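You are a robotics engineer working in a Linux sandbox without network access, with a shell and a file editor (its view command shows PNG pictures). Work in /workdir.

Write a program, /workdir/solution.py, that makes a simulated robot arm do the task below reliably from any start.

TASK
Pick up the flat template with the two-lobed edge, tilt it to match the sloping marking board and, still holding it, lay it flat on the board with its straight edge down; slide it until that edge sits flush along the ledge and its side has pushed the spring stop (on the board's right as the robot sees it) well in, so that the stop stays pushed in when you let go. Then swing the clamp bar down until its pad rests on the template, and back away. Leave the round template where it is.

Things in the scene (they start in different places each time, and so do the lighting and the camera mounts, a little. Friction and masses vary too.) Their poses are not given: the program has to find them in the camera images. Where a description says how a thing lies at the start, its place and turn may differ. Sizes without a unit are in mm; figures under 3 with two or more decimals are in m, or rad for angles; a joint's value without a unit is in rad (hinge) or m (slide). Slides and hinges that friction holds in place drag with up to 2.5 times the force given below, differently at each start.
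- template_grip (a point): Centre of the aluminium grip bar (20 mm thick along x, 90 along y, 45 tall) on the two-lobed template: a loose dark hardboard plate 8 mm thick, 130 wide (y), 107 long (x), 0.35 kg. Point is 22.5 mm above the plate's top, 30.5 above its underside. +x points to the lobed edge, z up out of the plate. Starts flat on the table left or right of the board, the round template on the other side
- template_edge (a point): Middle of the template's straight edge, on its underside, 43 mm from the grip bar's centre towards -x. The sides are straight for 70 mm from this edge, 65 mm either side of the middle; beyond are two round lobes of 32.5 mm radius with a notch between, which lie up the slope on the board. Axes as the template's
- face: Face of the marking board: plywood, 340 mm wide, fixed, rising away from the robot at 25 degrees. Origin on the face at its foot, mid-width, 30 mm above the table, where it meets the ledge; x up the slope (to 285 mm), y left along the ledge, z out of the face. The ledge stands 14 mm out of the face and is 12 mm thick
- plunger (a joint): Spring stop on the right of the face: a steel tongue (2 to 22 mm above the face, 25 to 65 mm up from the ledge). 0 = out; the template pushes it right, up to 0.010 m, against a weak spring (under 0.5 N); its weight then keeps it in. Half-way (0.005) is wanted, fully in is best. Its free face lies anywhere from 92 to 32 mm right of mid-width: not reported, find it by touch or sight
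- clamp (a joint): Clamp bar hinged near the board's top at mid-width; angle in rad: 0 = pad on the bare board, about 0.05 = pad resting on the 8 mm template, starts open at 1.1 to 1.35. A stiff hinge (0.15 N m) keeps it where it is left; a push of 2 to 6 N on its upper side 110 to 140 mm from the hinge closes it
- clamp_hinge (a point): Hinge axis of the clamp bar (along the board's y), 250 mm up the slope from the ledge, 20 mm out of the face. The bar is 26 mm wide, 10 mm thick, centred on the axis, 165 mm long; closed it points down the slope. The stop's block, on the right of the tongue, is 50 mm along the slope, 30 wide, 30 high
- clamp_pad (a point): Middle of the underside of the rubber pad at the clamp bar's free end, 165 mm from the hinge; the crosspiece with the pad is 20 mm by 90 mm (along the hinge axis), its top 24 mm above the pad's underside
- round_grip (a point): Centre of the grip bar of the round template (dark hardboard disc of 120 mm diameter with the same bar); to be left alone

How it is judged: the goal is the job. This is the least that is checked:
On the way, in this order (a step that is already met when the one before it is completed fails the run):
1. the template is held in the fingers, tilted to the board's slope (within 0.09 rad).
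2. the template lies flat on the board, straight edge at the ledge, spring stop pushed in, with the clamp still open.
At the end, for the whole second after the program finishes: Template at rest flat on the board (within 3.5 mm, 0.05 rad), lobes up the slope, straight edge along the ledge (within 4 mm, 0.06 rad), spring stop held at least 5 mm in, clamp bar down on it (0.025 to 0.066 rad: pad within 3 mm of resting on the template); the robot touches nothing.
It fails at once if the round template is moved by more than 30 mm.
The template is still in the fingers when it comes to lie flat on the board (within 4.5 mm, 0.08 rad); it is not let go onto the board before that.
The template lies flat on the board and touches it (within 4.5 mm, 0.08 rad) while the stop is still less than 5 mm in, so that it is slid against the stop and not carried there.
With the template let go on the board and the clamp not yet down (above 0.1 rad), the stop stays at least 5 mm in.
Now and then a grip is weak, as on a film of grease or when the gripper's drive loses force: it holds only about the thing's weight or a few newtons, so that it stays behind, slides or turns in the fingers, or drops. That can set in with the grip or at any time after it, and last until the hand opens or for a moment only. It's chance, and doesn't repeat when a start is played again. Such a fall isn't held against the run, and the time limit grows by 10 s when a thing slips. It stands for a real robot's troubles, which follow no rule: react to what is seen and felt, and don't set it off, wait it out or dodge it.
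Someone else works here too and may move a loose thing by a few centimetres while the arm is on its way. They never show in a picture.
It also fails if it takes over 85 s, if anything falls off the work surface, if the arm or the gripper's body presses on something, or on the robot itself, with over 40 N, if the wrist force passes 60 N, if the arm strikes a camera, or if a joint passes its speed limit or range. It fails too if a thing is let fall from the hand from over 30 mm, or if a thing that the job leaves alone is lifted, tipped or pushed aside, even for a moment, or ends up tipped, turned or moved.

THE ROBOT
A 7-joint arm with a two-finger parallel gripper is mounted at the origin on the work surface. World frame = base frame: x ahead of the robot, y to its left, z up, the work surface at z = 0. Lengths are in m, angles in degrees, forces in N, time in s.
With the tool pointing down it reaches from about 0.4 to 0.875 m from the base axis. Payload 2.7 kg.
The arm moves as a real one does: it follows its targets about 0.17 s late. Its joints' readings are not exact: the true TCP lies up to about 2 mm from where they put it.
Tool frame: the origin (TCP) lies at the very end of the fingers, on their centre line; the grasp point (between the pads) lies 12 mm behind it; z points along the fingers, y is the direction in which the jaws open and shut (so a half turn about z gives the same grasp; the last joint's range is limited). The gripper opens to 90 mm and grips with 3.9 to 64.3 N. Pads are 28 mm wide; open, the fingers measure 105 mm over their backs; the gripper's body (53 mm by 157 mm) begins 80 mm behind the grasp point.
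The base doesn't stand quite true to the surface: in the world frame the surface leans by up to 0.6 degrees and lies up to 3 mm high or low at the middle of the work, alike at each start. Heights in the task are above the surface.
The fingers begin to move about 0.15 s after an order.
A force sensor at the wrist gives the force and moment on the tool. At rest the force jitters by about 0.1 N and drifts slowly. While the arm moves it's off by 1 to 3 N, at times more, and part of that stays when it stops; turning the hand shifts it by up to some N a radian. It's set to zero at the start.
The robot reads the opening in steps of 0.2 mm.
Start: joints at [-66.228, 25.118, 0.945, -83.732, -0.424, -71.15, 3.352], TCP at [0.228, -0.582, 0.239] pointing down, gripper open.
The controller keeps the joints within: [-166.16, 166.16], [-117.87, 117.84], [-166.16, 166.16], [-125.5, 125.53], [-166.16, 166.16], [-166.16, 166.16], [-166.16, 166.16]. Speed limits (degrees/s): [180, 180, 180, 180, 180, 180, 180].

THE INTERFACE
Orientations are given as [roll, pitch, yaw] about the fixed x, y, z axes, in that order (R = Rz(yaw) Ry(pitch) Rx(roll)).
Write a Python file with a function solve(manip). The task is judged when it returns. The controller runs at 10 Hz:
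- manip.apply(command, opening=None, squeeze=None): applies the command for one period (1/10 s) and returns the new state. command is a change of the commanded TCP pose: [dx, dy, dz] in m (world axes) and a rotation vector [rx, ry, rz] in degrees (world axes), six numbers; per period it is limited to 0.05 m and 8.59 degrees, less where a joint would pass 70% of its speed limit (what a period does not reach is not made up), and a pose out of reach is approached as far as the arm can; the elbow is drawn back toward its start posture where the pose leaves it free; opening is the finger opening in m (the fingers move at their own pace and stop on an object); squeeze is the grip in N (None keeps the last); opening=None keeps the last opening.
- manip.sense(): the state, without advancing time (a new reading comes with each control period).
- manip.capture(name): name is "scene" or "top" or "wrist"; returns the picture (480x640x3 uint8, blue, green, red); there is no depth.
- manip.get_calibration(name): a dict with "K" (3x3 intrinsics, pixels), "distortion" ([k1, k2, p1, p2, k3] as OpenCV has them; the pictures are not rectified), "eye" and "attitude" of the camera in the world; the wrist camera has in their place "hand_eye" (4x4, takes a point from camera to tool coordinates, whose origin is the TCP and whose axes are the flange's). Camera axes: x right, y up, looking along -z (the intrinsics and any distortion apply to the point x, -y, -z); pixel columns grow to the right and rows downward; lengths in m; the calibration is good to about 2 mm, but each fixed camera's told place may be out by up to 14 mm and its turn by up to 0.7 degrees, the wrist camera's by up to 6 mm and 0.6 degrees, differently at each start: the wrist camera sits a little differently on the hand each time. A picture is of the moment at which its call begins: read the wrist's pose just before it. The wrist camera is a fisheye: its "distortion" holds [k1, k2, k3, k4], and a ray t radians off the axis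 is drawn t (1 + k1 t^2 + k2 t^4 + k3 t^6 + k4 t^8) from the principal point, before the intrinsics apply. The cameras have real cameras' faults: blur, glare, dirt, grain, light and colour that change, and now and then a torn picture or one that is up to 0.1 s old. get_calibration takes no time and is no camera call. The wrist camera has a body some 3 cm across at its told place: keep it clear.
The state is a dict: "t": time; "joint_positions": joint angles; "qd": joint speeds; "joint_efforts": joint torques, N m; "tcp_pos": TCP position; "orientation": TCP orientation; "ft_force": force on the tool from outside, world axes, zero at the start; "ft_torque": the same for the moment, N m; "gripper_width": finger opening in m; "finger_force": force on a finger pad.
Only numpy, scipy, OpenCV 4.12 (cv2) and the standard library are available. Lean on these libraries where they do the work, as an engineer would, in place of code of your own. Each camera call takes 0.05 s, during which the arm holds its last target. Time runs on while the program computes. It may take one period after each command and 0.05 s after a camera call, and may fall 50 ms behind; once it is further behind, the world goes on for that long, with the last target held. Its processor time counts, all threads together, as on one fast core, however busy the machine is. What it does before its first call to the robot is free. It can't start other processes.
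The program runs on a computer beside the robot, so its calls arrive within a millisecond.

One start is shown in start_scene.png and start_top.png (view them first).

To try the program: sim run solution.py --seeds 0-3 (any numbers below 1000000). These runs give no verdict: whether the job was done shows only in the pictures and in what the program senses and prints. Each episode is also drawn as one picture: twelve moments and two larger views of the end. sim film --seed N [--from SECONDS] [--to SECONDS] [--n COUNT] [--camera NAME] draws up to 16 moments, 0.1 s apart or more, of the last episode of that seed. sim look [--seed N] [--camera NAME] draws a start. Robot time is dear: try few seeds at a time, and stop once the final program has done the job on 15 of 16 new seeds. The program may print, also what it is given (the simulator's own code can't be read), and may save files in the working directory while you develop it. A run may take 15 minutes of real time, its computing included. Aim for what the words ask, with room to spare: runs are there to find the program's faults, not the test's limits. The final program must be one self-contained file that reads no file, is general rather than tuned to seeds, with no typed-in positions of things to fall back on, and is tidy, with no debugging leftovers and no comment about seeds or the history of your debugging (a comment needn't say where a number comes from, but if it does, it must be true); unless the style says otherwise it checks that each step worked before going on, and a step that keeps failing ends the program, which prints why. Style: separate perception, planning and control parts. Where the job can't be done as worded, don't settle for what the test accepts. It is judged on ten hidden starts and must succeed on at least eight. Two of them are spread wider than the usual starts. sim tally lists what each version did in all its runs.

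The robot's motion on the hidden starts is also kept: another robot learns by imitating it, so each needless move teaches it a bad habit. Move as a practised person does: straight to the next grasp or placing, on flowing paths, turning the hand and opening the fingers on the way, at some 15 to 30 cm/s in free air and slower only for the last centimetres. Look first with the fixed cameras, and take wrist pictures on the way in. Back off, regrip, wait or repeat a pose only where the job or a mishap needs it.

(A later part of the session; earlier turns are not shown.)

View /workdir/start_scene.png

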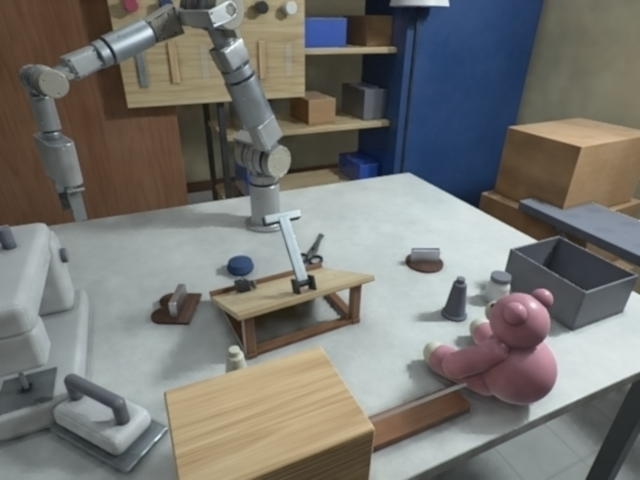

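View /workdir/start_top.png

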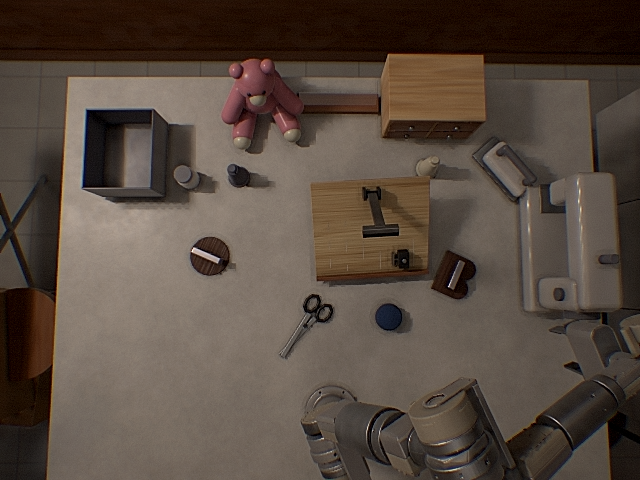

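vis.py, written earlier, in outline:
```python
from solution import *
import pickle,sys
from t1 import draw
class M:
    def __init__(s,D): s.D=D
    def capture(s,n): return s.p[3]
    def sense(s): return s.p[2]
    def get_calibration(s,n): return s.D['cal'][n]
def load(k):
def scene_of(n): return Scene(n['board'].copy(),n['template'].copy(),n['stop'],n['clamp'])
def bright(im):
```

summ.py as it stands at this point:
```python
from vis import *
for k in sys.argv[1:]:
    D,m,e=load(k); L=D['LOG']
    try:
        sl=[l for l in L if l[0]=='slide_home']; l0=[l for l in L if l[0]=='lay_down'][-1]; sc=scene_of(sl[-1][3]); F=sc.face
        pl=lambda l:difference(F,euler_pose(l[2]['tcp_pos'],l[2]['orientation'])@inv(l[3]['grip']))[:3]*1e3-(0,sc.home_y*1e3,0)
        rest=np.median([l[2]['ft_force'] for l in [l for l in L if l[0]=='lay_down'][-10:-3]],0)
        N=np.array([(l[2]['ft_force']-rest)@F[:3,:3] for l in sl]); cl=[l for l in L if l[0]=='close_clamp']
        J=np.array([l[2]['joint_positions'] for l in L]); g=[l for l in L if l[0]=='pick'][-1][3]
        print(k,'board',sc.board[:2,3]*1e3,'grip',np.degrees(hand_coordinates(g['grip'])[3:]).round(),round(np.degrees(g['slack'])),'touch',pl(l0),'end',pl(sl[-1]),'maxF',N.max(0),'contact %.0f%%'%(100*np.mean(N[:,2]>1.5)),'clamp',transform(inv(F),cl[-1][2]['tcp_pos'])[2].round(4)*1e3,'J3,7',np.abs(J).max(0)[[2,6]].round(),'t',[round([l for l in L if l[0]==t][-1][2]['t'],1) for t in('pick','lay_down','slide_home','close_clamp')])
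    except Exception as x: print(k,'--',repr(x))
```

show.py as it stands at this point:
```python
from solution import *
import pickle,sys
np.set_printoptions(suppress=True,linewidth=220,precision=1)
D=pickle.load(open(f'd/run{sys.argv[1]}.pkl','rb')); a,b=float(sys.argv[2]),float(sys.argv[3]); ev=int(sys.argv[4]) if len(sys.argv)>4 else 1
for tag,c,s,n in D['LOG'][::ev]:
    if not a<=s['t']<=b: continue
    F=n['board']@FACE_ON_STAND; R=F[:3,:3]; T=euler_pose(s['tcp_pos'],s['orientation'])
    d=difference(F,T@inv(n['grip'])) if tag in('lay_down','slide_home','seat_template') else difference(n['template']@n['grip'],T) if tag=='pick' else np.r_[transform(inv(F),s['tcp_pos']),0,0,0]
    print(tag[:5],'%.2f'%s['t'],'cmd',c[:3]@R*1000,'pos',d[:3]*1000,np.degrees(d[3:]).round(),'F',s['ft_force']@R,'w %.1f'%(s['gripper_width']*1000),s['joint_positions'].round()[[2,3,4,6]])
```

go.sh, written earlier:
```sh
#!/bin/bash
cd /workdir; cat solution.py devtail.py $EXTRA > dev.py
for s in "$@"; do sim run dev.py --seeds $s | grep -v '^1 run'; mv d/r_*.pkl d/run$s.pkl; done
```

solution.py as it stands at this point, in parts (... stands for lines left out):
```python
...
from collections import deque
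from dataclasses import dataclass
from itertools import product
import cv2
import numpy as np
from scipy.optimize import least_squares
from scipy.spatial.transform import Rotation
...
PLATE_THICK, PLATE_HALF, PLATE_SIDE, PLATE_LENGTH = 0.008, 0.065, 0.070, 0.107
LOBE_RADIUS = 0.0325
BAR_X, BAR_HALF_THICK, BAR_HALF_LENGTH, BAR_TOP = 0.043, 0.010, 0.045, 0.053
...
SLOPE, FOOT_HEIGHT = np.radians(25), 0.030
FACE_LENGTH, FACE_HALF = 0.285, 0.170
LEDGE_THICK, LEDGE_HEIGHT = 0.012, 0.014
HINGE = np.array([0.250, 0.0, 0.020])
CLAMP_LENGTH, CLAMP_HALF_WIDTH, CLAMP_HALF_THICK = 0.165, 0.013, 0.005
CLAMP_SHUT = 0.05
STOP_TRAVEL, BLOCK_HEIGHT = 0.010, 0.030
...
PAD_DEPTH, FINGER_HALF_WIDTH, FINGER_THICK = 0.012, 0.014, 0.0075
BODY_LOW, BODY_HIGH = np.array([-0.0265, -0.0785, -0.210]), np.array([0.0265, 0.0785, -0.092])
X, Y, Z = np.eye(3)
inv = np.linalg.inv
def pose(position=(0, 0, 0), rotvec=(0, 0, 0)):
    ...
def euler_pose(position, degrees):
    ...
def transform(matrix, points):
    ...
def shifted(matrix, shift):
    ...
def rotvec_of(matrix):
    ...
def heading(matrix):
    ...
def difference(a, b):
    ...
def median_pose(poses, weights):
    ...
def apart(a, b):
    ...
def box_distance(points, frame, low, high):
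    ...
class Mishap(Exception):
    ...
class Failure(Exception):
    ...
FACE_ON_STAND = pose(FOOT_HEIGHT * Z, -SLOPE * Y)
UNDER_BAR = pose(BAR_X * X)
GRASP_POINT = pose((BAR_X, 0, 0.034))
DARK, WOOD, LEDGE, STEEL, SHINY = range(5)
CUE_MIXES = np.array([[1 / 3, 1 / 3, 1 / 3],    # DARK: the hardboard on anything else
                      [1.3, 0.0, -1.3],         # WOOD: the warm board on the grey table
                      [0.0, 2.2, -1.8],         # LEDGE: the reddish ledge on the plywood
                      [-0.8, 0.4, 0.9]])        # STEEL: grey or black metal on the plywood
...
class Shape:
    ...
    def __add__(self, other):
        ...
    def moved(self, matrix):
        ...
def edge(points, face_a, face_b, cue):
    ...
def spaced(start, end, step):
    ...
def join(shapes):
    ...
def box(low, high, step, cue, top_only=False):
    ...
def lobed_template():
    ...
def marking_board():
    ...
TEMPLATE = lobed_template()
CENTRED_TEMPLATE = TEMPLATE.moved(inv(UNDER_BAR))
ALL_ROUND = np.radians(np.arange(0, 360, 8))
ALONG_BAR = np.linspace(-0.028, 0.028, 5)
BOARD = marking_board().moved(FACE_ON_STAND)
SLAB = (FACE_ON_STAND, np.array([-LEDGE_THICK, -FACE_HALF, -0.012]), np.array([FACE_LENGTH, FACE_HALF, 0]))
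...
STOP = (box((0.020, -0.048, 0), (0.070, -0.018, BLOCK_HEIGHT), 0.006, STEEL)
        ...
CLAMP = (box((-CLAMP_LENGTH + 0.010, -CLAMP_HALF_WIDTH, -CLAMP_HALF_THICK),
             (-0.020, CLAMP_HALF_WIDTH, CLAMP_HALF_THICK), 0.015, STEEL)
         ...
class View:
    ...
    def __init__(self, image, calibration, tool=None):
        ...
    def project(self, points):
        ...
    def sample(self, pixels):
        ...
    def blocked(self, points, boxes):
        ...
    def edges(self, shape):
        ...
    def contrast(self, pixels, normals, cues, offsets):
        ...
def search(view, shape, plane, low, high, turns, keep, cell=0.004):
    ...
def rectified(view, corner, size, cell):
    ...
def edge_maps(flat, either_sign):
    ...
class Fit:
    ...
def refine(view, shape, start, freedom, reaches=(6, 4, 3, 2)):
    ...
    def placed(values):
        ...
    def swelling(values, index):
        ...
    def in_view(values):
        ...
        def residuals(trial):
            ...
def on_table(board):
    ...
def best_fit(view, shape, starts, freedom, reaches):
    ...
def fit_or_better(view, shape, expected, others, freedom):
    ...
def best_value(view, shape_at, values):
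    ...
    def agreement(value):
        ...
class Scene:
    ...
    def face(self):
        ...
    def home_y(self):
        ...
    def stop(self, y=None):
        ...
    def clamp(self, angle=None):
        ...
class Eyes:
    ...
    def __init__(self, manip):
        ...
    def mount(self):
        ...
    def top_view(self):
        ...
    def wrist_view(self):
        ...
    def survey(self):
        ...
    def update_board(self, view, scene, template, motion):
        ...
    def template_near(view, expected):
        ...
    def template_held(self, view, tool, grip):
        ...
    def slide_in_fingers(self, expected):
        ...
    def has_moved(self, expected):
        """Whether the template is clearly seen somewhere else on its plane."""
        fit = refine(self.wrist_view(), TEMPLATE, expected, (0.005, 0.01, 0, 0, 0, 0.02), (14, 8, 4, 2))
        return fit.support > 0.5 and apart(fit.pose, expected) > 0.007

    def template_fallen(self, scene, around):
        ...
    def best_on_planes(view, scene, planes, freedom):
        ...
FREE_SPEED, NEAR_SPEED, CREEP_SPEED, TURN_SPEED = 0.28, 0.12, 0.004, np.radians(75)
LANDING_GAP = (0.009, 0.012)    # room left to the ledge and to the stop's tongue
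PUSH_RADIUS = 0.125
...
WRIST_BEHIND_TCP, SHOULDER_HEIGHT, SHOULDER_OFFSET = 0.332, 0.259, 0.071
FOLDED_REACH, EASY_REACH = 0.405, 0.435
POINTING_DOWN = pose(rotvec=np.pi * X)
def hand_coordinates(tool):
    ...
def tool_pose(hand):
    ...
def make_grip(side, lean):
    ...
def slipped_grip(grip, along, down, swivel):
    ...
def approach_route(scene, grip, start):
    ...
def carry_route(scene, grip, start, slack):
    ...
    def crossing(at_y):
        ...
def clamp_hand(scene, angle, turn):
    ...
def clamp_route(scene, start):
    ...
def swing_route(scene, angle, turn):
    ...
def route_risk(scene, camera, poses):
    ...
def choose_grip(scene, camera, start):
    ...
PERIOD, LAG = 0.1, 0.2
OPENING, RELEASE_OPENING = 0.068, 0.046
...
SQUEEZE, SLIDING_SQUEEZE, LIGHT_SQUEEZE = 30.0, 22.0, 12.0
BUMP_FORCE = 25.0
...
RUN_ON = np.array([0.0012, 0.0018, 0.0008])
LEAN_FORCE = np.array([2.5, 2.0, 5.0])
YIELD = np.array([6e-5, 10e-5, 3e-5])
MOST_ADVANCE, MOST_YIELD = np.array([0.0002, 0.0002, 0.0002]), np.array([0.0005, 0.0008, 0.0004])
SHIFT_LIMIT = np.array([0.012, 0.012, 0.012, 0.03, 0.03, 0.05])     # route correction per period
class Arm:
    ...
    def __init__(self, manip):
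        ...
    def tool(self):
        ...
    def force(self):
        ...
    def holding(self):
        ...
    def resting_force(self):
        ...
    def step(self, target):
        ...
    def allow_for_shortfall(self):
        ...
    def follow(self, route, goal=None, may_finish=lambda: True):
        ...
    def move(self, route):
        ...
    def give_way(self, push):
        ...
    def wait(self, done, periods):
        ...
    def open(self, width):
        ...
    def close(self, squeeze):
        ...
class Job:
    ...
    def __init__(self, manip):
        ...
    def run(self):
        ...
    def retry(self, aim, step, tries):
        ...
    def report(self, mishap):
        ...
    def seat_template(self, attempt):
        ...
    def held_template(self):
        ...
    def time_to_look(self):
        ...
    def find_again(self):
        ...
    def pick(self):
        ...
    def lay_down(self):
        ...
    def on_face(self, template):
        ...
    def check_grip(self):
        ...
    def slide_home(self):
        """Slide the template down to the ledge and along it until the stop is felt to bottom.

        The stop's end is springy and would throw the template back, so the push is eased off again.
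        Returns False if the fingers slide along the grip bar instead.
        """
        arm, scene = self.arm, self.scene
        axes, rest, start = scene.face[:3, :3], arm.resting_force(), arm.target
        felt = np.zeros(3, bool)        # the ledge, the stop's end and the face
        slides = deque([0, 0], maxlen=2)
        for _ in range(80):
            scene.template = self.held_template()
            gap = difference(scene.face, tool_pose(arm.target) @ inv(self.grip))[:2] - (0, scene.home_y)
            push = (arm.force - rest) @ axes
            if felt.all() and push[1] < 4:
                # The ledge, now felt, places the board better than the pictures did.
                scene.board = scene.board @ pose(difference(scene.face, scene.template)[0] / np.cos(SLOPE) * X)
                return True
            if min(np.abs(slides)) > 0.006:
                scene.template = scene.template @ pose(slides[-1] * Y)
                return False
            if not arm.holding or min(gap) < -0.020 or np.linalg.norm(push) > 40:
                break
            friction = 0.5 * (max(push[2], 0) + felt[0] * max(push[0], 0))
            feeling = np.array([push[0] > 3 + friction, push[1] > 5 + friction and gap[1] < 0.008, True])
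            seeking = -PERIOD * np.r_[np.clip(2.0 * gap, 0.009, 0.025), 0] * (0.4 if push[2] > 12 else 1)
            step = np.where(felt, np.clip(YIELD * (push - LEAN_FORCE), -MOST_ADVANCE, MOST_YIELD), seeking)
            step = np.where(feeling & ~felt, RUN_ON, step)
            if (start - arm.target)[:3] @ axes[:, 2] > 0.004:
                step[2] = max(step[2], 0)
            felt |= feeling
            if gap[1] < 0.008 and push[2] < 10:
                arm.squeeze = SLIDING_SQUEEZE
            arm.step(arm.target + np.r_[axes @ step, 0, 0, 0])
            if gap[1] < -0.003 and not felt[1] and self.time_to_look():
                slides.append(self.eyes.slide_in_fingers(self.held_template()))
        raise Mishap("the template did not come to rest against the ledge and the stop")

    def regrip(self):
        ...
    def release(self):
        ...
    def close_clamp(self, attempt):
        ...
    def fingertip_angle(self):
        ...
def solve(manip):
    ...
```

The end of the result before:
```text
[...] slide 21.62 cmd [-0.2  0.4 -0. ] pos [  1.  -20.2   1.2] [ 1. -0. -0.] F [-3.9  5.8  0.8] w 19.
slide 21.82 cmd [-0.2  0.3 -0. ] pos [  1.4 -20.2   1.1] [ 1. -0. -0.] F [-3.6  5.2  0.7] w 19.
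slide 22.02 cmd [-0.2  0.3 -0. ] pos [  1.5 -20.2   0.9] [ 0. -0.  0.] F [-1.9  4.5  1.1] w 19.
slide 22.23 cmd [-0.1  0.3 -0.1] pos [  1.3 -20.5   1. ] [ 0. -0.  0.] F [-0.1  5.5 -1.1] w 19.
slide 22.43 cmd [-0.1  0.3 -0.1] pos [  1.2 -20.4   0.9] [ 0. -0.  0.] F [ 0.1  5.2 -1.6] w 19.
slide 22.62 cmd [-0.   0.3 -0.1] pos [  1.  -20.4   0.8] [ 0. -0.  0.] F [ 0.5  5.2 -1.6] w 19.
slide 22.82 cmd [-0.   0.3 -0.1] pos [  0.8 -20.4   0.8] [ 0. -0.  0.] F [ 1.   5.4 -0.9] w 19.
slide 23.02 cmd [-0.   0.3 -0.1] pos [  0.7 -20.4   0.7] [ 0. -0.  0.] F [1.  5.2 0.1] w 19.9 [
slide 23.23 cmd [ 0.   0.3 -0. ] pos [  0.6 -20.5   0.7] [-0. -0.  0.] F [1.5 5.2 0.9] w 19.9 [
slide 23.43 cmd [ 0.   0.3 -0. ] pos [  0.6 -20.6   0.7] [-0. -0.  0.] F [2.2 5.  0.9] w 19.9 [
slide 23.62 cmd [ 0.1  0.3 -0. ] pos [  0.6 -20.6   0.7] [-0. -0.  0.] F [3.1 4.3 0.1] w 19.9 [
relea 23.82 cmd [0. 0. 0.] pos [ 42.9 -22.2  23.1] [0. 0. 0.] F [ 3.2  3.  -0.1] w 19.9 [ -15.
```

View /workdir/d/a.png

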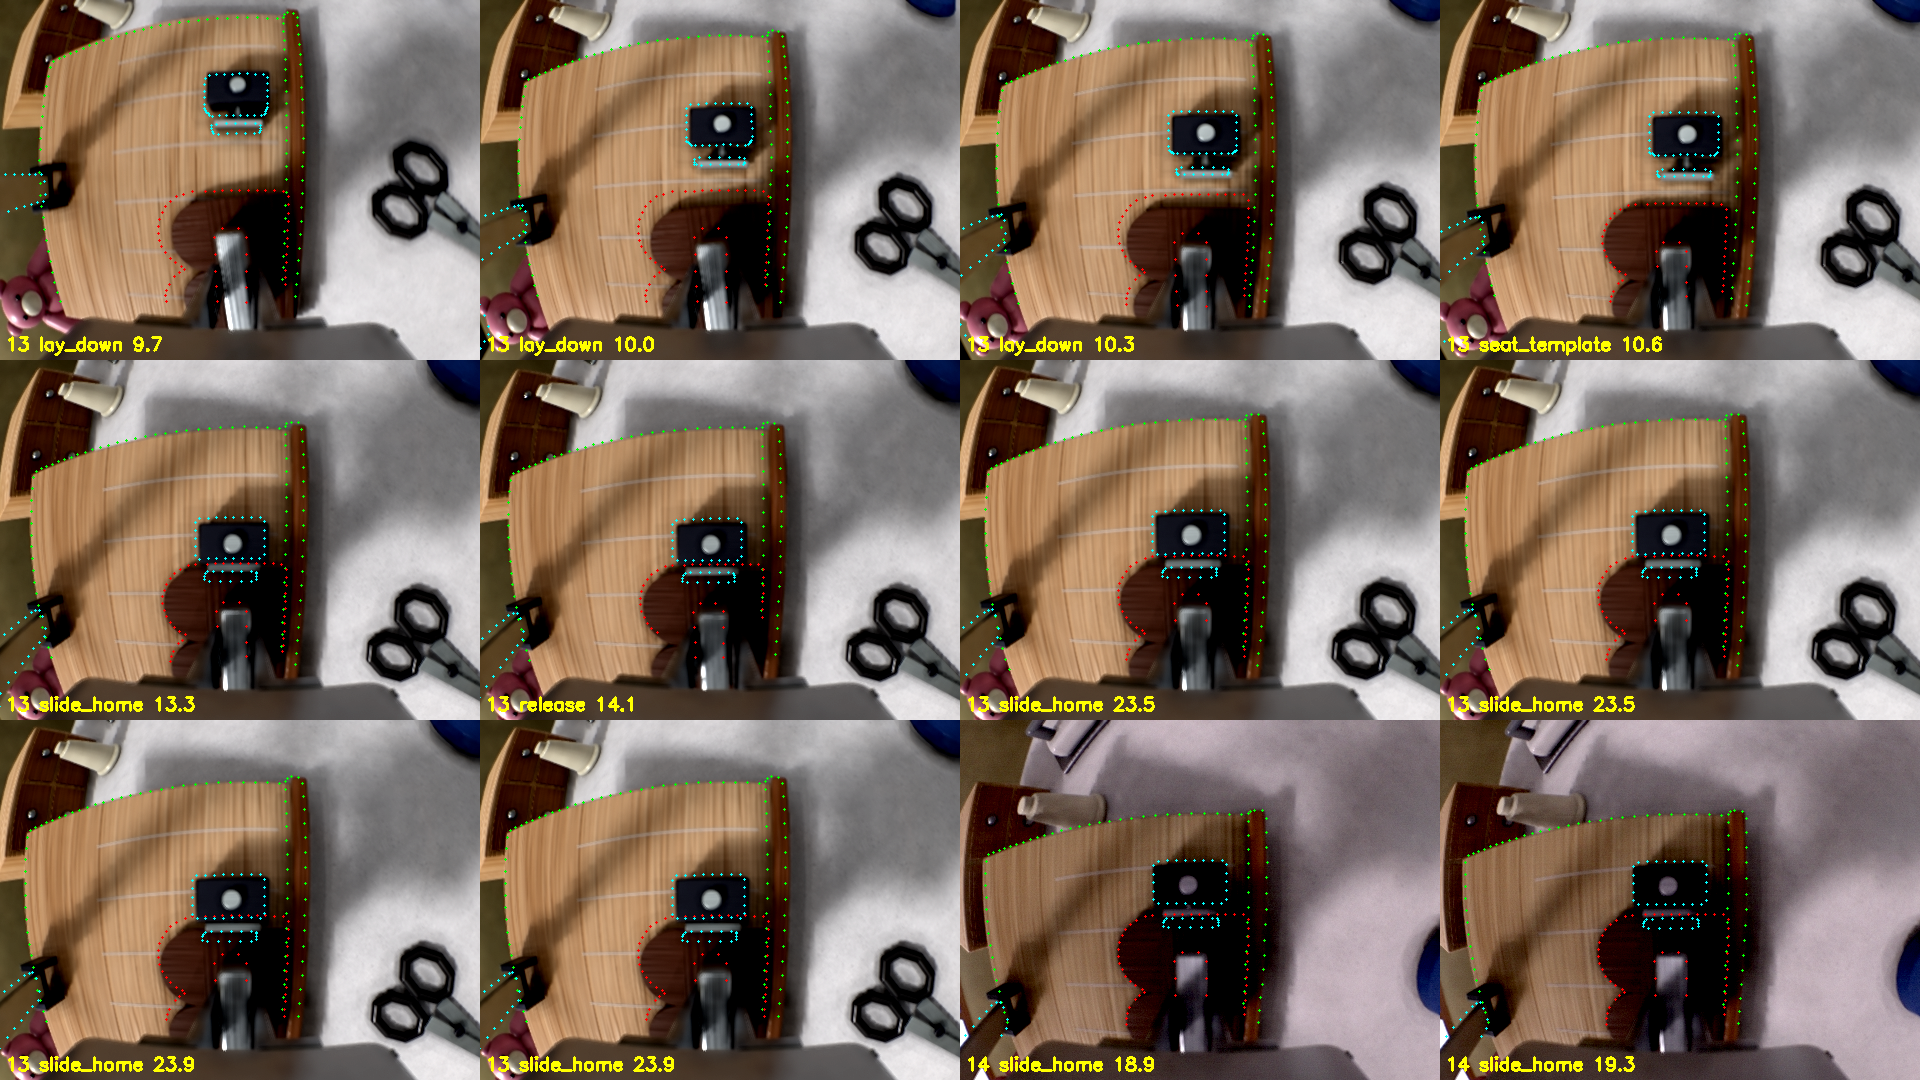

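```bash
cd /workdir && cat > rp8.py <<'E'
from vis import *
for k in [str(k) for k in range(20)]:
    D,m,e=load(k); L=D['LOG']; e.calibration=dict(top=D['cal']['top'],wrist=dict(D['cal']['wrist'])); o=[]
    g0=[l for l in L if l[0]=='pick'][0][3]['grip']
    for p in D['PIC'][1:]:
        if p[1]!='wrist': continue
        m.p=p; T=euler_pose(p[2]['tcp_pos'],p[2]['orientation'])
        if p[0]=='lay_down': e.template_held(e.wrist_view(),T,g0)
        if p[0]=='release':
            v=e.wrist_view(); ex=p[4]['template']
            for dy in (0,-0.010):
                x=ex@pose(dy*Y); fr=(0.005, 0.01, 0, 0, 0, 0.02)
                a=refine(v,TEMPLATE,x,fr,(14,8,4,2)); b=refine(v,TEMPLATE,x,(0.002,0.002,0,0,0,0.01),(3,2))
                o.append('dy%d wide %.2f %s ap%d near %.2f ap%d'%(dy*1e3,a.support,(difference(x,a.pose)[[0,1,5]]*(1e3,1e3,57)).round(),apart(a.pose,x)*1e3,b.support,apart(b.pose,x)*1e3))
    if o: print(k,' | '.join(o))
E
OMP_NUM_THREADS=1 python3 rp8.py
```

```text
2 dy0 wide 0.89 [-0.  4. -1.] ap4 near 0.80 ap3 | dy-10 wide 0.89 [-1. 13. -1.] ap13 near 0.46 ap1
3 dy0 wide 0.62 [-0. -1. -0.] ap1 near 0.58 ap1 | dy-10 wide 0.60 [-0.  9. -0.] ap9 near 0.54 ap1
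4 dy0 wide 0.81 [-1.  1.  1.] ap3 near 0.85 ap1 | dy-10 wide 0.81 [-1. 11.  1.] ap12 near 0.30 ap0
5 dy0 wide 0.64 [-1.  1. -1.] ap2 near 0.62 ap1 | dy-10 wide 0.64 [-1. 12. -1.] ap11 near 0.25 ap4
6 dy0 wide 0.93 [-1.  2. -0.] ap2 near 0.96 ap2 | dy-10 wide 0.93 [-1. 12. -0.] ap12 near 0.41 ap2
7 dy0 wide 0.92 [-2. -1. -1.] ap3 near 0.88 ap3 | dy-10 wide 0.92 [-2.  9. -1.] ap9 near 0.43 ap5
10 dy0 wide 0.67 [-0.  1. -0.] ap1 near 0.65 ap0 | dy-10 wide 0.63 [-1.  3.  1.] ap5 near 0.57 ap3
11 dy0 wide 0.88 [-1.  2. -0.] ap2 near 0.90 ap2 | dy-10 wide 0.88 [-1. 12. -0.] ap12 near 0.40 ap4
12 dy0 wide 0.60 [1. 3. 0.] ap2 near 0.65 ap2 | dy-10 wide 0.60 [ 1. 13. -0.] ap12 near 0.23 ap4
13 dy0 wide 0.72 [-0.  7. -2.] ap7 near 0.73 ap2 | dy-10 wide 0.72 [-1. 13.  1.] ap13 near 0.49 ap3 | dy0 wide 0.74 [ 1.  8. -1.] ap7 near 0.70 ap2 | dy-10 wide 0.72 [ 1. 17. -1.] ap17 near 0.43 ap3 | dy0 wide 0.82 [ 0.  1. -0.] ap1 near 0.78 ap1 | dy-10 wide 0.82 [ 0. 11. -0.] ap11 near 0.55 ap3
14 dy0 wide 0.64 [ 1.  4. -2.] ap4 near 0.61 ap3 | dy-10 wide 0.58 [ 1. 14. -2.] ap14 near 0.19 ap2
15 dy0 wide 0.80 [-0.  3. -1.] ap3 near 0.77 ap2 | dy-10 wide 0.80 [-0. 14. -1.] ap13 near 0.65 ap2
16 dy0 wide 0.80 [-0.  1.  0.] ap1 near 0.79 ap1 | dy-10 wide 0.81 [-1.  7.  2.] ap11 near 0.53 ap1
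17 dy0 wide 0.83 [-1. -0.  0.] ap1 near 0.74 ap1 | dy-10 wide 0.83 [-1. 10.  0.] ap10 near 0.34 ap2
18 dy0 wide 0.50 [3. 1. 0.] ap3 near 0.45 ap2 | dy-10 wide 0.49 [ 1. 13. -1.] ap12 near 0.15 ap3
19 dy0 wide 0.68 [-1.  1. -1.] ap2 near 0.68 ap1 | dy-10 wide 0.68 [-1. 11. -1.] ap10 near 0.25 ap5
```

```bash
cd /workdir && python3 - <<'E'
s=open('solution.py').read()
def rep(a,b):
    global s
    assert s.count(a)==1,(s.count(a),a)
    s=s.replace(a,b)
rep('''        fit = refine(self.wrist_view(), TEMPLATE, expected, (0.005, 0.01, 0, 0, 0, 0.02), (14, 8, 4, 2))
        return fit.support > 0.5 and apart(fit.pose, expected) > 0.007
''','''        view = self.wrist_view()
        in_place = refine(view, TEMPLATE, expected, (0.002, 0.002, 0, 0, 0, 0.01), (3, 2))
        fit = refine(view, TEMPLATE, expected, (0.005, 0.01, 0, 0, 0, 0.02), (14, 8, 4, 2))
        return fit.support > max(in_place.support + 0.12, 0.5) and apart(fit.pose, expected) > 0.007
''')
rep('''        slides = deque([0, 0], maxlen=2)
''','''        slides, easing = deque([0, 0], maxlen=2), 0
''')
rep('''            if felt.all() and push[1] < 4:
''','''            easing += felt.all()
            if easing and push[1] < 3.5 + 0.1 * easing:
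''')
open('solution.py','w').write(s)
E
./go.sh 20 21 22 23 24 25; python3 summ.py 20 21 22 23 24 25
```

```text
seed 20: ran (37.73 s, 1.43 s of it while the program computed)
  peaks (forces smoothed over 0.04 s; joint_speed as a share of its limit): {'wrist_N': 22.78, 'joint_speed': 0.42}; upsets: ['template was moved 26 mm at 1.2 s']
  printed:
    12.9 s: the template did not come to rest against the ledge and the stop
    19.2 s: the template did not come to rest against the ledge and the stop
    25.7 s: the template did not come to rest against the ledge and the stop
    31.2 s: the template did not come to rest against the ledge and the stop
    36.4 s: the template did not come to rest against the ledge and the stop
    Stopped: could not seat the template in 5 tries
seed 20 drawn, picture: /workdir/pics/film_63_20.png
seed 21: ran (22.82 s, 0.92 s of it while the program computed)
  peaks (forces smoothed over 0.04 s; joint_speed as a share of its limit): {'wrist_N': 22.26, 'joint_speed': 0.55}
seed 21 drawn, picture: /workdir/pics/film_64_21.png
seed 22: ran (29.49 s, 1.59 s of it while the program computed)
  peaks (forces smoothed over 0.04 s; joint_speed as a share of its limit): {'wrist_N': 15.8, 'joint_speed': 0.54}
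seed 22 drawn, picture: /workdir/pics/film_65_22.png
seed 23: ran (20.16 s, 0.31 s of it while the program computed)
  peaks (forces smoothed over 0.04 s; joint_speed as a share of its limit): {'wrist_N': 23.5, 'joint_speed': 0.5}; upsets: ['template was moved 27 mm at 3.7 s']
seed 23 drawn, picture: /workdir/pics/film_66_23.png
seed 24: ran (19.57 s, 0.32 s of it while the program computed)
  peaks (forces smoothed over 0.04 s; joint_speed as a share of its limit): {'wrist_N': 17.91, 'joint_speed': 0.58}; upsets: ['template was moved 35 mm at 1.5 s']
seed 24 drawn, picture: /workdir/pics/film_67_24.png
seed 25: ran (21.05 s, 0.4 s of it while the program computed)
  peaks (forces smoothed over 0.04 s; joint_speed as a share of its limit): {'wrist_N': 18.48, 'joint_speed': 0.53}
seed 25 drawn, picture: /workdir/pics/film_68_25.png
20 -- IndexError('list index out of range')
21 board [473.5 109.4] grip [ -0.   0. -90.] 0 touch [ 9.6 21.6 -3.3] end [ 5.1 -4.5 -3.6] maxF [ 6.4 10.5 26.4] contact 52% clamp 32.800000000000004 J3,7 [ 51. 105.] t [4.0, 12.1, 15.4, 20.7]
22 board [434.9 -89. ] grip [ 10.   0. -90.] 10 touch [  9.8  22.3 -10.4] end [-0.5 -4.8  0.2] maxF [14.1 13.9 24.6] contact 68% clamp 36.1 J3,7 [61. 77.] t [6.1, 17.1, 22.4, 27.4]
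23 board [508.1 -34.4] grip [ -0.   0. -90.] 0 touch [ 9.8 22.3  3.1] end [-0.4  3.3  5.4] maxF [ 5.2  9.  25.6] contact 38% clamp 36.1 J3,7 [ 28. 121.] t [6.2, 11.2, 13.6, 18.1]
24 board [460.4 -97.6] grip [10. -0. 90.] 0 touch [ 9.3 22.   3.8] end [-1.7  3.3  3.2] maxF [ 9.6 11.8 12.6] contact 82% clamp 36.6 J3,7 [ 30. 163.] t [4.0, 10.4, 12.6, 17.5]
25 board [468.  -67.7] grip [ -0.   0. -90.] 0 touch [ 9.3 21.8 -1.6] end [ 0.1  1.4 -1.2] maxF [12.1 15.7 11.6] contact 80% clamp 35.7 J3,7 [ 45. 143.] t [3.9, 10.8, 14.4, 18.9]
```

```bash
cd /workdir && python3 show.py 20 7 13.2 2| cut -c1-120; echo; python3 show.py 22 10 19 3| cut -c1-120; echo;  python3 show.py 21 7 13 3| cut -c1-120; python3 vis.py 20:4.5,7,8.5,12 22:7,11,13,15 21:5,8,9.5,11
```

View /workdir/d/a.png

View /workdir/pics/film_63_20.png

```text
lay_d 7.06 cmd [ 0.  17.3 -0. ] pos [ -13.3 -124.7   73.9] [ 0. 10.  1.] F [-0.3 -0.6 -1.8] w 19.9 [  12. -123.   31.   
lay_d 7.26 cmd [ 0.  17.3 -0. ] pos [-13.3 -95.7  73.7] [ 0. 10.  0.] F [-0.5 -0.8 -2.7] w 19.9 [   8. -125.   33.   33.
lay_d 7.51 cmd [ 0.1 16.9 -0. ] pos [-13.1 -59.2  74.2] [ 0. 10.  0.] F [-0.4 -1.3 -2.3] w 19.9 [  -4. -125.   36.   34.
lay_d 7.76 cmd [ 1.6  8.2 -3.7] pos [-10.9 -23.4  74.6] [0. 9. 0.] F [-0.7 -0.8 -2.2] w 19.9 [ -17. -125.   40.   34.]
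lay_d 7.96 cmd [ 3.1 -0.3 -7.4] pos [-7.1 -8.9 67.1] [0. 8. 0.] F [-1.   0.4 -2. ] w 19.9 [ -24. -125.   45.   31.]
lay_d 8.21 cmd [ 3.1 -0.  -7.4] pos [-0.6 -5.4 51.3] [1. 5. 0.] F [-0.4 -0.3 -2.5] w 19.9 [ -31. -125.   54.   23.]
lay_d 8.46 cmd [ 2.2  0.  -6. ] pos [ 6.8 -8.3 31.7] [0. 2. 0.] F [-1.2 -1.3 -2.6] w 20.0 [ -37. -125.   64.   12.]
lay_d 8.66 cmd [ 0.7  0.  -3.6] pos [11.2 -8.3 20.4] [0. 0. 0.] F [-1.2 -0.5 -2.8] w 20.0 [ -41. -125.   70.    6.]
slide 8.96 cmd [-1.8 -2.5  0.8] pos [11.6 -9.2 -3.1] [ 0. -0. -0.] F [ 0.8 -1.3 10.2] w 20.0 [ -42. -125.   73.    2.]
slide 9.16 cmd [-0.5 -1.   0.2] pos [  9.5 -11.9  -3.1] [ 0. -0. -0.] F [0.5 0.3 8.7] w 20.0 [ -43. -125.   74.    1.]
slide 9.36 cmd [-1.  -2.5  0.1] pos [  8.1 -13.5  -3. ] [ 0. -0.  0.] F [0.7 0.6 5.9] w 20.0 [ -43. -125.   74.    1.]
slide 9.56 cmd [-0.9 -2.   0.2] pos [  5.7 -17.7  -2.9] [ 0. -0. -0.] F [0.3 2.  9. ] w 20.0 [ -44. -125.   74.   -0.]
slide 9.76 cmd [-0.9 -1.3  0.2] pos [  4.1 -20.   -2.7] [ 0. -0. -0.] F [2.3 6.1 4.7] w 19.9 [ -44. -125.   74.   -1.]
slide 9.96 cmd [-0.9  1.8  0.1] pos [  2.  -20.1  -2.2] [1. 0. 0.] F [ 2.4 11.7  4.2] w 19.9 [ -44. -125.   74.   -1.]
slide 10.16 cmd [-0.9  0.8  0. ] pos [  0.3 -19.9  -2.2] [ 1. -0. -0.] F [ 1.9 11.5  3.1] w 19.9 [ -47. -125.   76.   -2
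slide 10.36 cmd [-0.9  0.8  0. ] pos [ -1.8 -19.9  -2.3] [ 1.  0. -0.] F [1.9 8.8 3. ] w 19.9 [ -50. -125.   77.   -3.]
slide 10.56 cmd [-0.9  0.7 -0. ] pos [ -3.8 -19.8  -2.5] [ 0.  0. -0.] F [1.4 6.7 2.1] w 19.9 [ -53. -125.   79.   -5.]
slide 10.76 cmd [-0.9  0.5 -0. ] pos [ -5.8 -19.8  -2.6] [ 0.  0. -0.] F [1.1 4.8 2.4] w 19.9 [ -57. -125.   81.   -6.]
slide 10.96 cmd [-0.9  0.3  0. ] pos [ -7.6 -19.7  -2.7] [ 0.  0. -0.] F [0.7 3.2 3.1] w 19.9 [ -61. -125.   83.   -7.]
slide 11.16 cmd [-0.9  0.1  0. ] pos [ -9.4 -19.6  -2.7] [ 0.  0. -0.] F [0.7 2.2 3.6] w 19.9 [ -65. -125.   86.   -9.]
slide 11.36 cmd [-0.9  0.   0. ] pos [-11.  -19.4  -2.6] [ 0.  0. -0.] F [-0.5  0.5  0.6] w 19.9 [ -71. -125.   89.  -10
slide 11.56 cmd [-0.9  0.3  0. ] pos [-13.7 -19.5  -2.7] [ 0.  0. -0.] F [ 4.2  6.8 14.2] w 19.9 [ -79. -125.   94.  -12
slide 11.76 cmd [-0.4  0.5  0.2] pos [-13.9 -19.7  -2.6] [ 0.  0. -0.] F [0.6 4.7 5.6] w 19.9 [ -80. -125.   94.  -12.]
slide 11.96 cmd [-0.9  0.3 -0. ] pos [-14.  -19.7  -2.5] [ 0.  0. -0.] F [-0.3  4.3  1.3] w 19.9 [ -81. -125.   94.  -12
slide 12.16 cmd [-0.9  0.3 -0. ] pos [-14.2 -19.8  -2.5] [ 0.  0. -0.] F [0.7 4.4 2. ] w 19.9 [ -81. -125.   95.  -12.]
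slide 12.36 cmd [-0.9  0.3  0. ] pos [-14.5 -19.9  -2.5] [ 0.  0. -0.] F [1.3 3.8 4. ] w 19.9 [ -81. -125.   95.  -12.]
slide 12.56 cmd [-0.9  0.3  0.1] pos [-15.  -20.   -2.5] [0. 0. 0.] F [1.3 4.  6.5] w 19.9 [ -81. -125.   95.  -12.]
slide 12.76 cmd [-0.9  0.2  0.1] pos [-15.5 -20.   -2.5] [0. 0. 0.] F [1.4 3.2 7.1] w 19.9 [ -81. -125.   95.  -12.]
lay_d 12.96 cmd [ 0.4 -0.2  5. ] pos [-15.7 -20.1  -2.4] [0. 0. 0.] F [-0.1  3.8  2.6] w 19.9 [ -81. -125.   95.  -12.]
lay_d 13.16 cmd [ 1.3 -0.3 14.7] pos [-18.3 -20.    4.3] [0. 1. 0.] F [-1.6  6.  -5. ] w 19.9 [ -82. -125.   93.  -12.]

lay_d 10.18 cmd [ -0.4 -17.8   0.2] pos [ -9.8 183.9  43.6] [ 0. 10.  0.] F [-0.9  1.7 -2.4] w 19.9 [ -29. -125.   35.  
lay_d 10.62 cmd [ -0.1 -17.1   0.1] pos [-14.4 127.5  44.8] [ 0. 10.  0.] F [-1.8  1.1 -3.3] w 19.9 [ -30. -125.   37.  
lay_d 11.22 cmd [  2.8 -10.4   0.4] pos [-14.9  72.7  31.5] [-0.  9. -0.] F [-1.4  0.7 -3.1] w 19.9 [ -30. -124.   40.  
lay_d 11.66 cmd [ 3.7 -0.5 -0.7] pos [-0.8 49.8 20.9] [-0.  5. -0.] F [-1.7 -0.7 -3.1] w 20.0 [ -29. -124.   47.   33.]
lay_d 12.23 cmd [-0.  -0.  -5.8] pos [13.  45.  26.3] [ 0. -0. -0.] F [-1.7  0.9 -2.7] w 20.0 [ -32. -125.   59.   19.]
lay_d 12.66 cmd [-0.   0.9 -4. ] pos [10.4 43.6 12.5] [-0. -0.  0.] F [-1.2 -0.  -2.9] w 20.0 [ -31. -125.   62.   16.]
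lay_d 13.09 cmd [-0. -1.  3.] pos [ 8.8 48.5 -6.2] [-0.  0. -0.] F [-1.6  0.9 -3.6] w 20.0 [ -30. -125.   63.   15.]
lay_d 13.39 cmd [-0.  -0.  -0.4] pos [ 9.1 45.2  2.9] [-0.  0. -0.] F [-1.4  0.7 -3.2] w 20.0 [ -32. -125.   61.   17.]
lay_d 13.69 cmd [-0.  -0.  -0.4] pos [ 9.2 45.5  3.4] [-0.  0. -0.] F [-1.3  0.7 -3.4] w 20.0 [ -32. -125.   61.   17.]
lay_d 13.99 cmd [-0.  -0.  -0.4] pos [ 9.6 45.6  3.3] [-0. -0.  0.] F [-1.2  0.6 -3.3] w 20.0 [ -32. -125.   62.   16.]
lay_d 14.29 cmd [-0.  -0.  -0.4] pos [ 9.3 44.6  2.1] [-0. -0. -0.] F [-1.7  0.4 -3.5] w 20.0 [ -32. -125.   62.   16.]
lay_d 14.59 cmd [-0.  -0.  -0.4] pos [ 9.2 45.9 -0.2] [ 0.  0. -0.] F [-1.2  0.4 -3.2] w 20.0 [ -31. -125.   62.   16.]
lay_d 14.89 cmd [-0.  -0.  -0.4] pos [ 9.8 45.5 -1.6] [-0.  0. -0.] F [-1.7  0.2 -3.1] w 20.0 [ -31. -125.   63.   15.]
lay_d 15.19 cmd [-0.  -0.  -0.4] pos [ 9.8 45.3 -2.9] [-0.  0. -0.] F [-1.1  0.3 -3.1] w 20.0 [ -31. -125.   63.   15.]
lay_d 15.49 cmd [-0.  -0.  -0.4] pos [10.2 45.2 -4.1] [-0.  0. -0.] F [-1.2  0.3 -3.2] w 20.0 [ -31. -125.   63.   15.]
lay_d 15.79 cmd [-0.  -0.  -0.4] pos [10.4 45.1 -5.3] [-0. -0. -0.] F [-1.4  0.3 -2.9] w 20.0 [ -31. -125.   63.   15.]
lay_d 16.09 cmd [-0.  -0.  -0.4] pos [10.3 45.1 -6.5] [-0. -0. -0.] F [-1.4  0.4 -3. ] w 20.0 [ -31. -125.   64.   14.]
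lay_d 16.39 cmd [-0.  -0.  -0.4] pos [10.1 45.1 -7.7] [-0.  0. -0.] F [-1.2  0.4 -3.3] w 20.0 [ -30. -125.   64.   14.]
lay_d 16.69 cmd [-0.  -0.  -0.4] pos [10.  45.1 -8.9] [-0.  0. -0.] F [-1.3  0.6 -3.1] w 20.0 [ -30. -125.   64.   14.]
lay_d 16.99 cmd [-0.  -0.  -0.4] pos [  9.8  45.2 -10.1] [-0.  0. -0.] F [-1.6  0.6 -2.2] w 20.0 [ -30. -125.   64.   13
slide 17.34 cmd [-1.4 -2.2  0. ] pos [ 9.7 36.5 -0.8] [ 0. -0.  0.] F [-4.6  0.9 21.5] w 20.0 [ -30. -125.   65.   13.]
slide 17.64 cmd [-1.  -1.5  0.1] pos [ 8.4 34.  -0.8] [ 0. -0.  0.] F [-0.6  1.1 -1.6] w 19.9 [ -31. -125.   65.   12.]
slide 17.94 cmd [-0.9 -0.9 -0.1] pos [ 4.8 27.4  0.2] [-0. -0.  0.] F [-1.3  0.8 -2.9] w 19.9 [ -32. -125.   66.   10.]
slide 18.24 cmd [-0.9 -0.9 -0.2] pos [ 2.3 22.7  0.3] [-0. -0. -0.] F [-1.4  0.9 -3.3] w 19.9 [ -33. -125.   67.    9.]
slide 18.54 cmd [-0.9 -0.9 -0.1] pos [ 0.  20.3 -0.2] [-0. -0. -0.] F [-0.2  0.4 -3.3] w 19.9 [ -34. -125.   68.    8.]
slide 18.89 cmd [ 0.4 -0.9 -0.1] pos [-1.  20.2 -0.5] [ 0. -0. -0.] F [12.7  2.4 -0.2] w 19.9 [ -35. -125.   69.    7.]

lay_d 7.17 cmd [-0.  17.2  0. ] pos [ -1.7 -65.5  56.6] [ 0.  0. -0.] F [-0.1 -0.2 -3.4] w 19.9 [ -45. -124.   24.   87.
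lay_d 7.59 cmd [-3.  17.   1.4] pos [ 10.7 -22.9  51.2] [-0. -0. -1.] F [-0.1 -1.6 -3.1] w 19.9 [ -48. -122.   24.   93.
lay_d 8.15 cmd [-0.5  7.4 -3.2] pos [ 4.6 34.5 52.8] [-1. -0. -0.] F [-0.6 -0.  -3.3] w 19.9 [ -51. -121.   25.   99.]
lay_d 8.59 cmd [ 1.4 -0.2 -7.9] pos [ 5.1 46.  41.2] [-1. -0. -0.] F [-0.4 -0.8 -2.9] w 19.9 [ -49. -120.   26.   99.]
lay_d 9.08 cmd [ 0.4 -0.1 -4.1] pos [ 8.7 45.9 18.5] [-0. -0. -0.] F [-0.4 -0.6 -4. ] w 20.0 [ -44. -119.   27.   97.]
lay_d 9.52 cmd [-0.  -0.  -1.3] pos [ 9.5 45.7  8.3] [-0. -0. -0.] F [-0.2 -0.4 -3.2] w 20.0 [ -42. -119.   28.   96.]
lay_d 9.82 cmd [-0.  -0.  -0.4] pos [ 9.5 45.8  5.9] [-0. -0.  0.] F [-0.7 -0.1 -3.5] w 20.0 [ -42. -119.   28.   96.]
lay_d 10.12 cmd [-0.  -0.  -0.4] pos [ 9.6 45.7  4.6] [-0. -0. -0.] F [-0.5 -0.2 -3.2] w 20.0 [ -41. -119.   28.   96.]
lay_d 10.42 cmd [-0.  -0.  -0.4] pos [ 9.6 45.7  3.4] [-0. -0. -0.] F [-0.4 -0.1 -3.3] w 20.0 [ -41. -119.   28.   95.]
lay_d 10.72 cmd [-0.  -0.  -0.4] pos [ 9.6 45.6  2.2] [-0. -0. -0.] F [-0.3 -0.3 -3.3] w 20.0 [ -41. -119.   28.   95.]
lay_d 11.02 cmd [-0.  -0.  -0.4] pos [ 9.5 45.6  1. ] [-0. -0. -0.] F [-0.7 -0.2 -3.1] w 20.0 [ -41. -119.   28.   95.]
lay_d 11.32 cmd [-0.  -0.  -0.4] pos [ 9.6 45.6 -0.2] [-0. -0. -0.] F [-0.4 -0.2 -3.4] w 20.0 [ -40. -119.   28.   95.]
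lay_d 11.62 cmd [-0.  -0.  -0.4] pos [ 9.6 45.6 -1.4] [-0. -0. -0.] F [-0.4  0.  -3.2] w 20.0 [ -40. -119.   28.   95.]
lay_d 11.92 cmd [-0.  -0.  -0.4] pos [ 9.5 45.6 -2.6] [-0. -0. -0.] F [-0.6 -0.3 -3.1] w 20.0 [ -40. -119.   29.   95.]
slide 12.22 cmd [-1.8 -2.5  0.8] pos [ 9.6 45.8 -3.6] [-0. -0.  0.] F [-2.1  0.1  5.6] w 20.0 [ -40. -119.   29.   95.]
slide 12.52 cmd [-0.4 -1.   0.4] pos [ 9.8 45.1 -4.2] [-0. -0.  0.] F [-1.7  4.7 12.8] w 20.0 [ -40. -120.   29.   94.]
slide 12.82 cmd [-0.9 -2.5 -0. ] pos [ 6.7 37.4 -3.8] [-0. -0.  0.] F [ 0.1  0.  -3.2] w 19.9 [ -40. -120.   29.   94.]
```

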